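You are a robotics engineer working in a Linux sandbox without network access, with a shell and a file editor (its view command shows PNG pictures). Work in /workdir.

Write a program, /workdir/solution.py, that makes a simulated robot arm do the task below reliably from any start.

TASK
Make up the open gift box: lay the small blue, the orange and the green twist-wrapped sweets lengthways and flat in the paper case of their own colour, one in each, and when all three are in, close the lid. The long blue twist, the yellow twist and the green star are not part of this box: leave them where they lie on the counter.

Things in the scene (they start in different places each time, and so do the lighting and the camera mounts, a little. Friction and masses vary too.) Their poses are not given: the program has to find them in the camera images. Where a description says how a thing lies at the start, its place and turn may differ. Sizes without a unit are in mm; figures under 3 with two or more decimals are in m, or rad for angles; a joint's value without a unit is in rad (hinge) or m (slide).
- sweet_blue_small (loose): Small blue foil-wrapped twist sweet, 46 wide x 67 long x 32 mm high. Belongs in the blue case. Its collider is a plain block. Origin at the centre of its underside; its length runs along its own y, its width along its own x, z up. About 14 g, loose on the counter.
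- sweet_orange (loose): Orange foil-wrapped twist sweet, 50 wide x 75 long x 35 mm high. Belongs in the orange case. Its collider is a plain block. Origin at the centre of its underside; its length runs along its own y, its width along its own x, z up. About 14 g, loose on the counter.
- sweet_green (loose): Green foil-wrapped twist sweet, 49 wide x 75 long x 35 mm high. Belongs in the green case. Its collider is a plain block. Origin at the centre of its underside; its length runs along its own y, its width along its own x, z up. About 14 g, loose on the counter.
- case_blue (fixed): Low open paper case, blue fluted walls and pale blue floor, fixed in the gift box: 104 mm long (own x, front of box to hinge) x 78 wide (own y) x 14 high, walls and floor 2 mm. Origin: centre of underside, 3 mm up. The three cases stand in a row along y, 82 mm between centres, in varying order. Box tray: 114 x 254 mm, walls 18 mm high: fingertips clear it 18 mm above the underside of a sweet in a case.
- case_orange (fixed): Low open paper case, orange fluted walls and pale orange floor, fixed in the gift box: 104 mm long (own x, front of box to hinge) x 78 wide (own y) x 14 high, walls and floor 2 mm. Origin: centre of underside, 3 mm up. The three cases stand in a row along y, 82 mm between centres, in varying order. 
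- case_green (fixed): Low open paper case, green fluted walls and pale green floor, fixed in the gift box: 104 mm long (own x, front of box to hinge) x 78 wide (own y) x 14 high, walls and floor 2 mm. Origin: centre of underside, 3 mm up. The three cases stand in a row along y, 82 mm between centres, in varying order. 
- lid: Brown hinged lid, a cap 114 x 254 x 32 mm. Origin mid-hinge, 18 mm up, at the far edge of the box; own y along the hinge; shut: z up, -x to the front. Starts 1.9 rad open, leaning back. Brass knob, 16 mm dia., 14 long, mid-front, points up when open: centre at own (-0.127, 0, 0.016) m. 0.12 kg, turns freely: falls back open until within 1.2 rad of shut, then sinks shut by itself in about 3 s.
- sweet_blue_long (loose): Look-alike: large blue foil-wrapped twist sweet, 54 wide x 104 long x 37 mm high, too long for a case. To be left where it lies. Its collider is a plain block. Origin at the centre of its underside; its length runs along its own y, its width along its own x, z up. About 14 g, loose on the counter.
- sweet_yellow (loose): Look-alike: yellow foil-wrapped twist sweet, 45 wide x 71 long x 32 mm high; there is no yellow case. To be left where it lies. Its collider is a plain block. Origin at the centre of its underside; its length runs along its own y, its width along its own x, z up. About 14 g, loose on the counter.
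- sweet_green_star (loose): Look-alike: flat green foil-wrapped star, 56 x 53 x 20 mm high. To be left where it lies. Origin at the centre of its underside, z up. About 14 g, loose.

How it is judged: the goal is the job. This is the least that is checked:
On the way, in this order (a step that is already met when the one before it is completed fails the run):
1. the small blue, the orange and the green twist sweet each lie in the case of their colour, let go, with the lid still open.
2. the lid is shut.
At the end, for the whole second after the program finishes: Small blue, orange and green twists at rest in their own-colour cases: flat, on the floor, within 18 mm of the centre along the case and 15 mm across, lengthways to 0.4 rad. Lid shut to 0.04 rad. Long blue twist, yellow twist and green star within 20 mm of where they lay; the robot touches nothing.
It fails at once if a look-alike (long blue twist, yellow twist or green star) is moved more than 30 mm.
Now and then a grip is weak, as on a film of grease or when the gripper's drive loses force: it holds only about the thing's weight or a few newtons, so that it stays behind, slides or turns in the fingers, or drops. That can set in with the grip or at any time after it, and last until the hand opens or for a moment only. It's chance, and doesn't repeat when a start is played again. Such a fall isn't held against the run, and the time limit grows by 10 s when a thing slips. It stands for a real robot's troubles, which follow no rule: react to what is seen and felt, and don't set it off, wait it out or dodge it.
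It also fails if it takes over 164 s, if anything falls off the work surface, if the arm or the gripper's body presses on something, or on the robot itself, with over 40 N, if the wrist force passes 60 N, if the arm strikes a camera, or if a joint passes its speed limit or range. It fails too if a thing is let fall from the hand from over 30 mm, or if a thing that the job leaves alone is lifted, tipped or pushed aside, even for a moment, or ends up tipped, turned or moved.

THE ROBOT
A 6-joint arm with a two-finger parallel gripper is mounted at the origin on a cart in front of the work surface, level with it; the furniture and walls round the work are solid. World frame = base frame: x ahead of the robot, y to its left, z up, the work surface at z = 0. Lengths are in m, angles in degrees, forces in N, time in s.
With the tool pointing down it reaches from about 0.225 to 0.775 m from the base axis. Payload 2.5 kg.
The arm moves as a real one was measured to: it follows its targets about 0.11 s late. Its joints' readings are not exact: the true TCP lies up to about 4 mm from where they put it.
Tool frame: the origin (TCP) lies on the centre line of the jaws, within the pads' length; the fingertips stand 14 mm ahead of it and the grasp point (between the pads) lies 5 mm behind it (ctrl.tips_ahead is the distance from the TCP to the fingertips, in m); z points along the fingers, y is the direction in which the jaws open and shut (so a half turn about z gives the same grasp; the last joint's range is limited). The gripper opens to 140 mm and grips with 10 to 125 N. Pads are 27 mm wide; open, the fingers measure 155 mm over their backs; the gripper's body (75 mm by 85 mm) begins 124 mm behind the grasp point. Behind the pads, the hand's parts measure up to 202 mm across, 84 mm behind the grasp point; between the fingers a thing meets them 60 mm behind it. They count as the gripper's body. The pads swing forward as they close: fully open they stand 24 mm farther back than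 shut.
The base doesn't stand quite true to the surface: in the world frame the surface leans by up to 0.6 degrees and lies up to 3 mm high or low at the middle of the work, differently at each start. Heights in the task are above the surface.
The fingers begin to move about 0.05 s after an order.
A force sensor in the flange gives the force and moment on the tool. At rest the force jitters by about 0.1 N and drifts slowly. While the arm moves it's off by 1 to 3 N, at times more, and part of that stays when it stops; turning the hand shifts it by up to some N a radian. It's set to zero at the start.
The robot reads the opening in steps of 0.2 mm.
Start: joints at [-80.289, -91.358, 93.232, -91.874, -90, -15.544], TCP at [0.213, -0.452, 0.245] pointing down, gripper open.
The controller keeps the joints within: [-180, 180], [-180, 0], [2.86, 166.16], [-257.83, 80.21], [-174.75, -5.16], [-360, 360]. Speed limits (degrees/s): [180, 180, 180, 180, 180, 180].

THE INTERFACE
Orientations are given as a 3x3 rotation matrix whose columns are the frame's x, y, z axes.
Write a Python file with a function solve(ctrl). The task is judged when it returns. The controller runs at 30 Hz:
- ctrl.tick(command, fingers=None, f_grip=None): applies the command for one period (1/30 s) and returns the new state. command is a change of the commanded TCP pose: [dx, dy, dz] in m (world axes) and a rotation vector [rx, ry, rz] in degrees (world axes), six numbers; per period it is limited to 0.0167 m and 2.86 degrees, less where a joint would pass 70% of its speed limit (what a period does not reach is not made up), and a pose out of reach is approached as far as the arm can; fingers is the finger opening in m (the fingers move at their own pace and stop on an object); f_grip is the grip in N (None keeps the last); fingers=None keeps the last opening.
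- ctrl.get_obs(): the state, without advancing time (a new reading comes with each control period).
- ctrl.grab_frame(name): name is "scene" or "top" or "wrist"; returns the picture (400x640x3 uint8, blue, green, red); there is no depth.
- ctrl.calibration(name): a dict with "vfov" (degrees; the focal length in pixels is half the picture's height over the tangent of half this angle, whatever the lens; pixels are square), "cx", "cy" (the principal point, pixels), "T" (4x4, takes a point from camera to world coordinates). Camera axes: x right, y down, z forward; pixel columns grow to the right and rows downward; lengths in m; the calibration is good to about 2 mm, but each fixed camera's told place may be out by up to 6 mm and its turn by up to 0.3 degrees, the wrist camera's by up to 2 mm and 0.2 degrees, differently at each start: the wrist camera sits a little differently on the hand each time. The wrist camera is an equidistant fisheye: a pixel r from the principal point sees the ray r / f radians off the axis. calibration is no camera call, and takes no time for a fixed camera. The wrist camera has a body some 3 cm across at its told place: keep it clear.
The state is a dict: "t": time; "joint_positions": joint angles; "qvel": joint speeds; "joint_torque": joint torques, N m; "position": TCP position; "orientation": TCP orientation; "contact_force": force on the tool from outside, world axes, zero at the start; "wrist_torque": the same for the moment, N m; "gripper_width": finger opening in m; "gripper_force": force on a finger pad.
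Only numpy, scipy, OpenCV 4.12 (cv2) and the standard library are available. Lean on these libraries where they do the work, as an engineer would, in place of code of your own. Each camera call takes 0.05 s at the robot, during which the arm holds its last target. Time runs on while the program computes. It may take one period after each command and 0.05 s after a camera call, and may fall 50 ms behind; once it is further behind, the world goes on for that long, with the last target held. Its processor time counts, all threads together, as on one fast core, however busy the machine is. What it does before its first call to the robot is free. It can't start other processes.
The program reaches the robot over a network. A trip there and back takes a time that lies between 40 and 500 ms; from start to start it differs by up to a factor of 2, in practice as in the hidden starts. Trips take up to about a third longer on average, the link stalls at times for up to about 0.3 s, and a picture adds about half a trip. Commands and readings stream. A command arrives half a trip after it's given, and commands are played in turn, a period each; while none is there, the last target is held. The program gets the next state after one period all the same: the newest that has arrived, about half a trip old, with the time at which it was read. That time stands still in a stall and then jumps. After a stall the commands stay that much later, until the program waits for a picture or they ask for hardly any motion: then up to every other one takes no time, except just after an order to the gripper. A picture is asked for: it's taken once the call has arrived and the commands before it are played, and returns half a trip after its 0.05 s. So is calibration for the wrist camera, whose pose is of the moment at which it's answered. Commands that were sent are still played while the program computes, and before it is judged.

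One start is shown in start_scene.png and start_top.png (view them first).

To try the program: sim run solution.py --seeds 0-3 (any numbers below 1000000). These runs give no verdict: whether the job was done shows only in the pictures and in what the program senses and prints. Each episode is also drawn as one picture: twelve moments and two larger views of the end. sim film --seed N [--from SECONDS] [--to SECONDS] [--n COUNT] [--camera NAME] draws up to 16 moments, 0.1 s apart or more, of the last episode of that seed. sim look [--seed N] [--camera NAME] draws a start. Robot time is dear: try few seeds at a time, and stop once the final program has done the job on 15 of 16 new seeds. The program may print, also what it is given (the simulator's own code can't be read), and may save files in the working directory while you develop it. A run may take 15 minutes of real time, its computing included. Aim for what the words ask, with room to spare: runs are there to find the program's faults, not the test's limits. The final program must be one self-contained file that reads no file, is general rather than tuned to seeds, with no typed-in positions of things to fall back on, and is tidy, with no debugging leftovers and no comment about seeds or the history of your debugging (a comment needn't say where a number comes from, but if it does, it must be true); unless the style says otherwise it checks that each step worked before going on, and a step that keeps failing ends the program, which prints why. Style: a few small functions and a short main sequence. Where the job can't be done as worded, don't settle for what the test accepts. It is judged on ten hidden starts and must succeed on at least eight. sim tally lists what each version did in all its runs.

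View /workdir/start_scene.png

View /workdir/start_top.png

```bash
cd /workdir; ls -la; sim --help; sim run --help; sim look --help; sim film --help; nproc; python3 -c "import cv2,scipy;print(cv2.__version__,scipy.__version__)"
```

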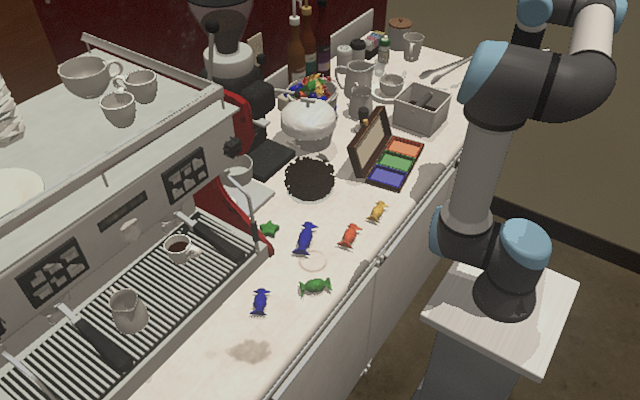

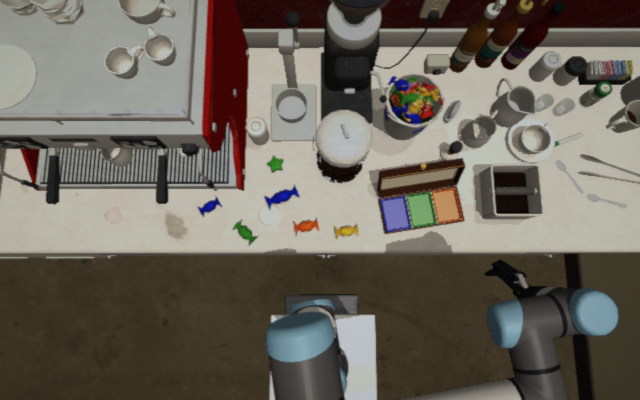

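```text
total 768
drwxr-xr-x  3 agent agent   4096 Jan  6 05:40 .
drwxr-xr-x 23 root  root    4096 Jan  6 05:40 ..
drwxr-xr-x  2 agent agent   4096 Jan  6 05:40 pics
-rw-r--r--  1 agent agent 443816 Jan  1  1970 start_scene.png
-rw-r--r--  1 agent agent 326498 Jan  1  1970 start_top.png
usage: sim [-h] {run,look,film,tally} ...

positional arguments:
  {run,look,film,tally}

options:
  -h, --help            show this help message and exit
usage: sim run [-h] [--seeds SEEDS] [--film] program

positional arguments:
  program

options:
  -h, --help     show this help message and exit
  --seeds SEEDS
  --film
usage: sim look [-h] [--seed SEED] [--camera CAMERA]

options:
  -h, --help       show this help message and exit
  --seed SEED
  --camera CAMERA
usage: sim film [-h] [--seed SEED] [--from START] [--to STOP] [--n N]
                [--camera CAMERA]

options:
  -h, --help       show this help message and exit
  --seed SEED
  --from START
  --to STOP
  --n N
  --camera CAMERA
4
4.12.0 1.16.1
```

```bash
cd /workdir; for s in 0 1 2 3 4 5 6 7; do sim look --seed $s --camera top; done; sim look --seed 0 --camera wrist; sim look --seed 0; ls -la pics
```

```text
picture: /workdir/pics/look_1.png
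picture: /workdir/pics/look_2.png
picture: /workdir/pics/look_3.png
picture: /workdir/pics/look_4.png
picture: /workdir/pics/look_5.png
picture: /workdir/pics/look_6.png
picture: /workdir/pics/look_7.png
picture: /workdir/pics/look_8.png
picture: /workdir/pics/look_9.png
picture: /workdir/pics/look_10.png
total 3356
drwxr-xr-x 2 agent agent   4096 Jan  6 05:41 .
drwxr-xr-x 3 agent agent   4096 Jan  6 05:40 ..
-rw-r--r-- 1 agent agent 319405 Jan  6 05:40 look_1.png
-rw-r--r-- 1 agent agent 426174 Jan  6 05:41 look_10.png
-rw-r--r-- 1 agent agent 319934 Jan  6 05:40 look_2.png
-rw-r--r-- 1 agent agent 323625 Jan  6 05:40 look_3.png
-rw-r--r-- 1 agent agent 319352 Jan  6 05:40 look_4.png
-rw-r--r-- 1 agent agent 324021 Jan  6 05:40 look_5.png
-rw-r--r-- 1 agent agent 323766 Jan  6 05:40 look_6.png
-rw-r--r-- 1 agent agent 310876 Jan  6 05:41 look_7.png
-rw-r--r-- 1 agent agent 323992 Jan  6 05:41 look_8.png
-rw-r--r-- 1 agent agent 412975 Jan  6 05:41 look_9.png
```

```bash
cd /workdir; python3 -c "
import cv2,numpy as np
ims=[cv2.resize(cv2.imread(f'pics/look_{i}.png')[90:280,140:560],None,fx=2,fy=2,interpolation=cv2.INTER_CUBIC) for i in range(1,9)]
cv2.imwrite('m.png',np.vstack([np.hstack(ims[i:i+2]) for i in range(0,8,2)]))"
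```

View /workdir/m.png

View /workdir/pics/look_9.png

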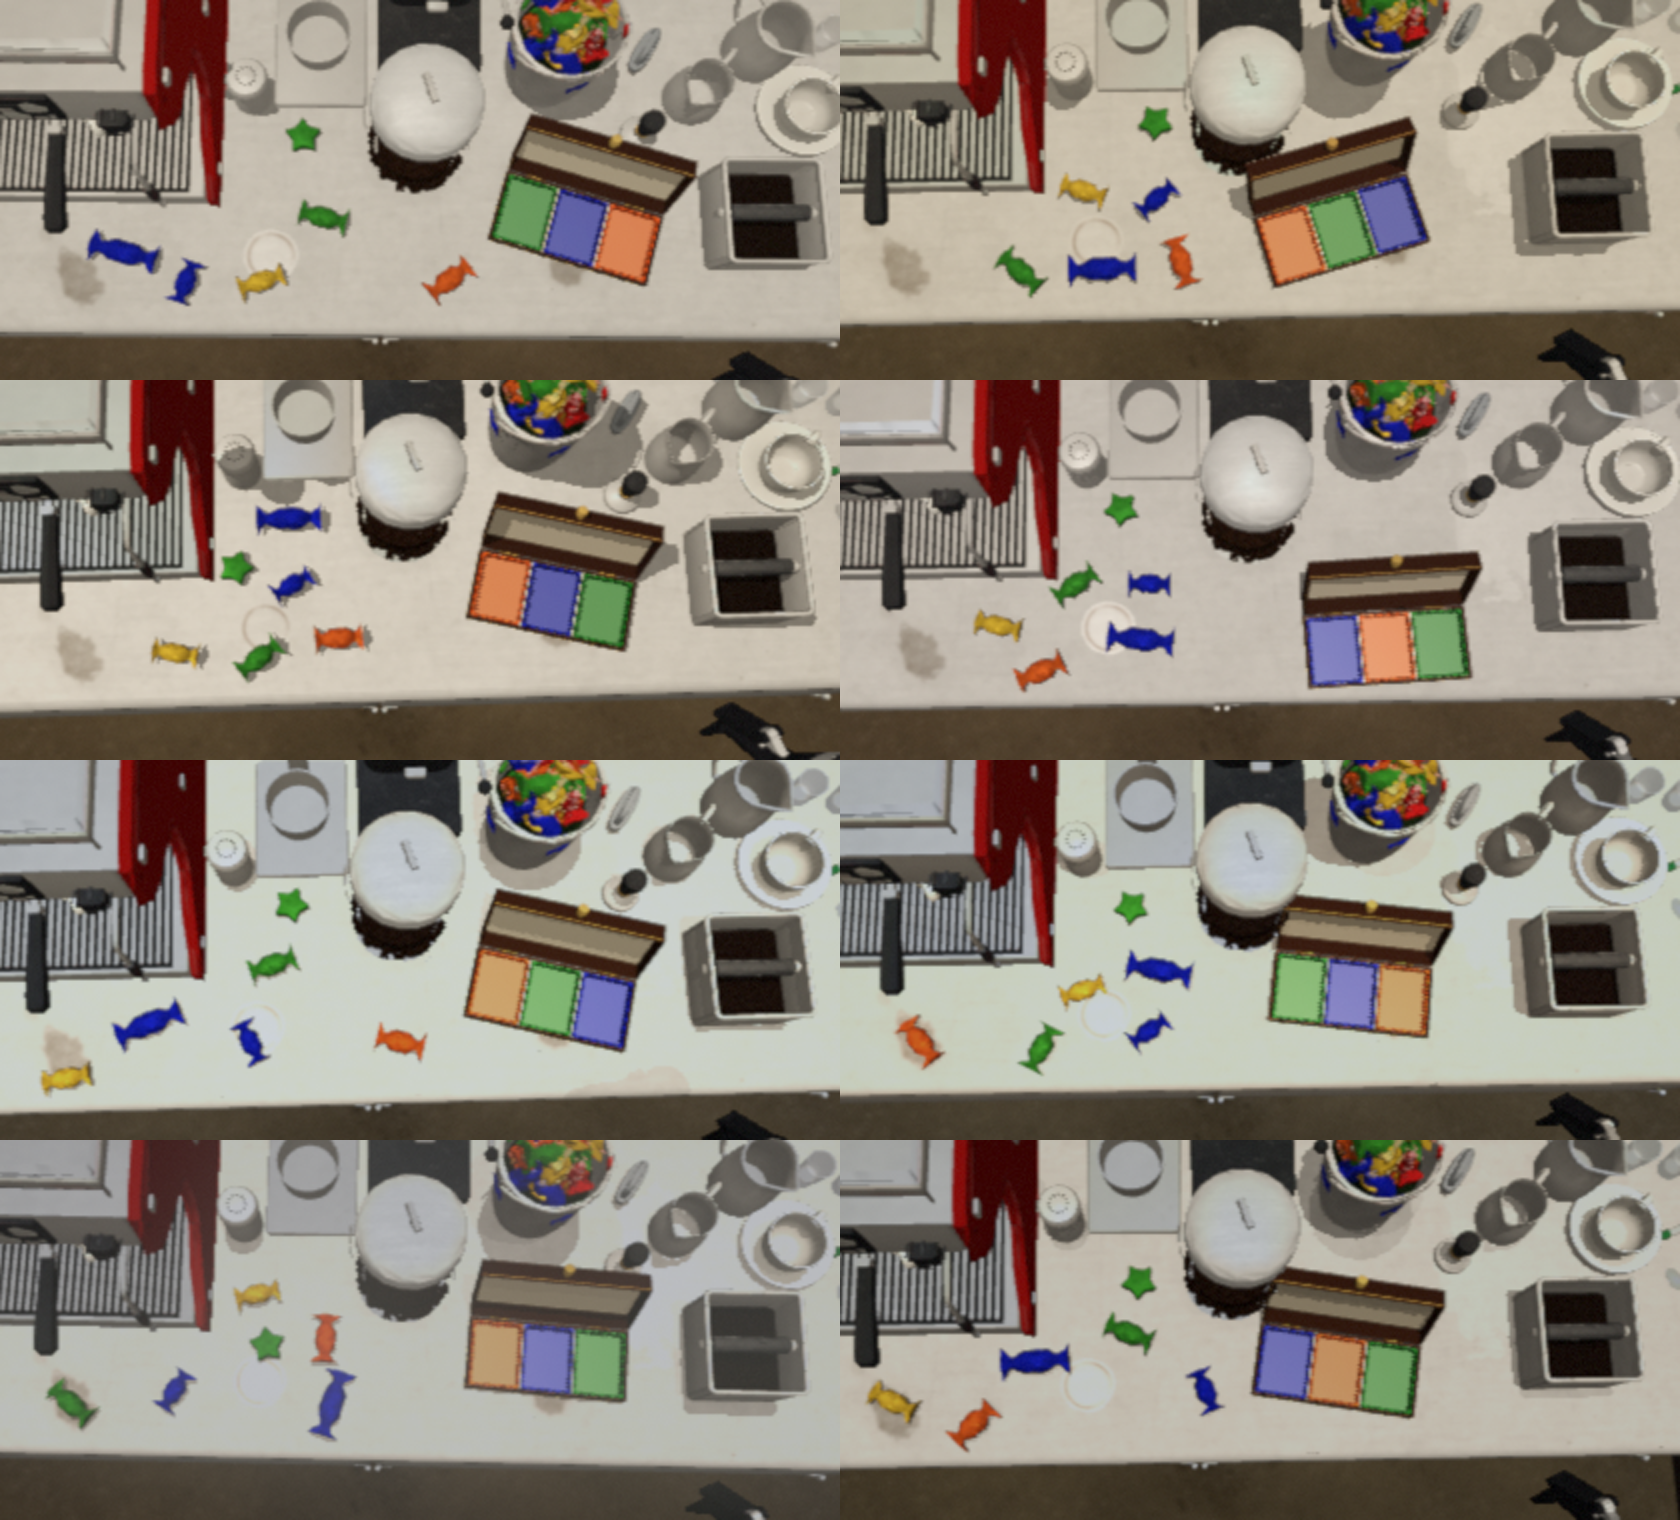

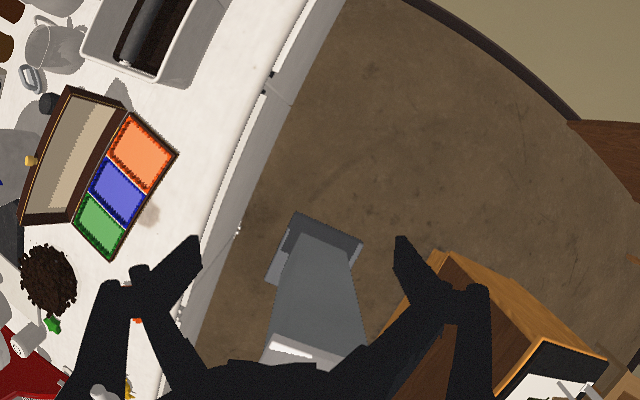

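```bash
cd /workdir; mkdir -p d; cat > probe.py <<'E'
import numpy as np, cv2, pickle
def solve(ctrl):
    np.set_printoptions(precision=4,suppress=True)
    o=ctrl.get_obs(); print(o, ctrl.tips_ahead)
    D={}
    for n in ['top','scene','wrist']:
        D[n]=(ctrl.grab_frame(n),ctrl.calibration(n)); print(n,D[n][1],ctrl.get_obs()['t'])
    T=np.eye(4);T[:3,:3]=o['orientation'];T[:3,3]=o['position']
    print(np.linalg.inv(T)@D['wrist'][1]['T'])
    print([a for a in dir(ctrl) if not a.startswith('_')])
    pickle.dump(D,open('d/p0.pkl','wb'))
    for i in range(45):
        o=ctrl.tick([0,0,0.004 if i<15 else 0,0,0,0],fingers=0.06)
        print(i,round(o['t'],3),o['position'],o['gripper_width'],o['contact_force'])
E
sim run probe.py --seeds 0
```

```text
seed 0: ran (3.65 s)
  peaks (forces smoothed over 0.04 s; joint_speed as a share of its limit): {'wrist_N': 1.5, 'joint_speed': 0.11}
  printed:
    {'t': 0.0, 'joint_positions': array([-80.2886, -91.3581,  93.2324, -91.8738, -90.0002, -15.5448]), 'qvel': array([-0.0039, -0.0177, -0.0522, -0.0258, -0.0397, -0.0124]), 'joint_torque': array([ -0.0811, -22.0632, -23.7259,  -2.6828,  -0.0133,   0.0109]), 'position': array([ 0.2133, -0.4522,  0.2452]), 'orientation': array([[ 0.4267, -0.9044, -0.    ],
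           [-0.9044, -0.4267,  0.    ],
           [-0.    ,  0.    , -1.    ]]), 'contact_force': array([0., 0., 0.]), 'wrist_torque': array([-0.    , -0.0004,  0.0003]), 'gripper_force': 0.0, 'gripper_width': 0.14000300000000002} 0.014
    top {'vfov': 50.045290445031334, 'cx': 318.08908630400714, 'cy': 194.61593778453724, 'T': array([[ 0.0026, -0.9827,  0.1851,  0.2864],
           [-1.    , -0.002 ,  0.0036,  0.0303],
           [-0.0032, -0.1851, -0.9827,  1.3401],
           [ 0.    ,  0.    ,  0.    ,  1.    ]])} 0.1583
    scene {'vfov': 42.88668149295269, 'cx': 328.1010519915629, 'cy': 203.91033307596672, 'T': array([[-0.8533, -0.3533,  0.3835, -0.0526],
           [-0.521 ,  0.6074, -0.5997,  0.8611],
           [-0.0211, -0.7115, -0.7023,  1.0449],
           [ 0.    ,  0.    ,  0.    ,  1.    ]])} 0.3833
    wrist {'vfov': 65.70646984690485, 'cx': 318.36324513471607, 'cy': 206.3712957998998, 'T': array([[-0.9043, -0.4131, -0.1076,  0.2336],
           [-0.4269,  0.8751,  0.228 , -0.5376],
           [ 0.    ,  0.2521, -0.9677,  0.4547],
           [ 0.    ,  0.    ,  0.    ,  1.    ]])} 0.7083
    [[ 0.0002 -0.9677 -0.2521  0.0859]
     [ 1.      0.0002  0.0001  0.0182]
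     [-0.     -0.2521  0.9677 -0.2095]
     [ 0.      0.      0.      1.    ]]
    ['IKError', 'calibration', 'get_obs', 'grab_frame', 'tick', 'tips_ahead']
    0 0.717 [ 0.2133 -0.4522  0.2452] 0.14000300000000002 [0.0318 0.1317 0.1296]
    1 0.767 [ 0.2133 -0.4522  0.2452] 0.14000300000000002 [-0.1251 -0.1048 -0.0887]
    2 0.792 [ 0.2133 -0.4522  0.2452] 0.14000300000000002 [ 0.147   0.163  -0.0234]
    3 0.825 [ 0.2133 -0.4522  0.2452] 0.14000300000000002 [-0.1303 -0.0206 -0.1099]
    4 0.867 [ 0.2133 -0.4521  0.2453] 0.14000300000000002 [-0.0237 -0.0649 -1.2642]
    5 0.892 [ 0.2133 -0.4521  0.2457] 0.137711 [ 0.0073 -0.3277 -2.0572]
    6 0.925 [ 0.2133 -0.452   0.2474] 0.130071 [-0.0024 -0.1377 -2.5672]
    7 0.975 [ 0.2133 -0.452   0.2518] 0.11765600000000001 [-0.4812 -0.0017 -1.626 ]
    8 0.992 [ 0.2133 -0.4521  0.2536] 0.113454 [ 0.1184  0.3568 -1.3418]
    9 1.025 [ 0.2133 -0.4521  0.2573] 0.105241 [ 1.33    0.6118 -1.1132]
    10 1.058 [ 0.2133 -0.4522  0.2612] 0.096837 [-0.3565  0.3986 -0.8839]
    11 1.1 [ 0.2133 -0.4522  0.2661] 0.086332 [-0.0663  0.0414 -0.9224]
    12 1.142 [ 0.2133 -0.4523  0.2711] 0.076018 [ 0.107   0.4142 -0.7077]
    13 1.175 [ 0.2134 -0.4523  0.275 ] 0.06761400000000001 [ 0.0094 -0.6047  0.1744]
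    14 1.208 [ 0.2134 -0.4523  0.2784] 0.06112 [ 0.3848  0.5593 -0.8301]
    15 1.225 [ 0.2134 -0.4523  0.2801] 0.060356 [ 0.3061 -0.0696 -0.514 ]
    16 1.258 [ 0.2133 -0.4522  0.2836] 0.059974 [-0.2225  0.0756 -0.575 ]
    17 1.3 [ 0.2133 -0.4522  0.2883] 0.059974 [-0.764  -0.135  -0.6596]
    18 1.342 [ 0.2133 -0.4522  0.2932] 0.059974 [-0.1812  0.2339 -1.3835]
    19 1.367 [ 0.2133 -0.4523  0.2961] 0.059974 [-0.4623  1.5941 -0.7606]
    20 1.408 [ 0.2134 -0.4524  0.3006] 0.059974 [0.2028 0.8777 0.8797]
    21 1.442 [ 0.2134 -0.4525  0.3029] 0.059974 [-0.1654 -0.2658  0.6776]
    22 1.458 [ 0.2134 -0.4525  0.3036] 0.059974 [-0.0236 -0.0972  0.0338]
    23 1.492 [ 0.2134 -0.4524  0.3044] 0.059974 [ 0.0069  0.0776 -0.0189]
    24 1.542 [ 0.2134 -0.4523  0.3049] 0.059974 [ 0.091   0.0705 -0.3892]
    25 1.558 [ 0.2133 -0.4523  0.305 ] 0.059974 [-0.3558 -0.0284 -0.5374]
    26 1.6 [ 0.2133 -0.4523  0.3051] 0.059974 [-0.2109  0.4825 -0.7638]
    27 1.633 [ 0.2133 -0.4522  0.3052] 0.059974 [-0.2285 -0.102  -0.0947]
    28 1.667 [ 0.2133 -0.4523  0.3052] 0.059974 [ 0.2111  0.1326 -0.4979]
    29 1.7 [ 0.2133 -0.4522  0.3052] 0.059974 [ 0.1133 -0.0307 -0.6025]
    30 1.725 [ 0.2133 -0.4522  0.3052] 0.059974 [-0.1649  0.3051 -0.628 ]
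    31 1.75 [ 0.2133 -0.4522  0.3052] 0.059974 [ 0.5057  0.2119 -0.7765]
    32 1.808 [ 0.2133 -0.4522  0.3052] 0.059974 [ 0.081   0.3288 -0.4718]
    33 1.825 [ 0.2133 -0.4522  0.3052] 0.059974 [ 0.04    0.0962 -0.2379]
    34 1.85 [ 0.2133 -0.4522  0.3052] 0.059974 [ 0.2378  0.7146 -0.5999]
    35 1.9 [ 0.2133 -0.4522  0.3052] 0.059974 [ 0.1346  0.4774 -0.5099]
    36 1.917 [ 0.2133 -0.4522  0.3052] 0.059974 [ 0.047  -0.0333 -0.3422]
    37 1.942 [ 0.2133 -0.4522  0.3052] 0.059974 [ 0.0837  0.2651 -0.6442]
    38 2.0 [ 0.2133 -0.4522  0.3052] 0.059974 [-0.0406 -0.161  -0.197 ]
    39 2.042 [ 0.2133 -0.4522  0.3052] 0.059974 [-0.1482 -0.0542 -0.5462]
    40 2.058 [ 0.2133 -0.4522  0.3052] 0.059974 [ 0.0273  0.3336 -0.4259]
    41 2.092 [ 0.2133 -0.4522  0.3052] 0.059974 [ 0.1315 -0.0869 -0.7102]
    42 2.142 [ 0.2133 -0.4522  0.3052] 0.059974 [ 0.2845  0.2801 -0.309 ]
    43 2.175 [ 0.2133 -0.4522  0.3052] 0.059974 [-0.1448  0.0701 -0.5367]
    44 2.192 [ 0.2133 -0.4522  0.3052] 0.059974 [-0.2759 -0.016  -0.8211]
seed 0 drawn, picture: /workdir/pics/film_1_0.png
1 run
```

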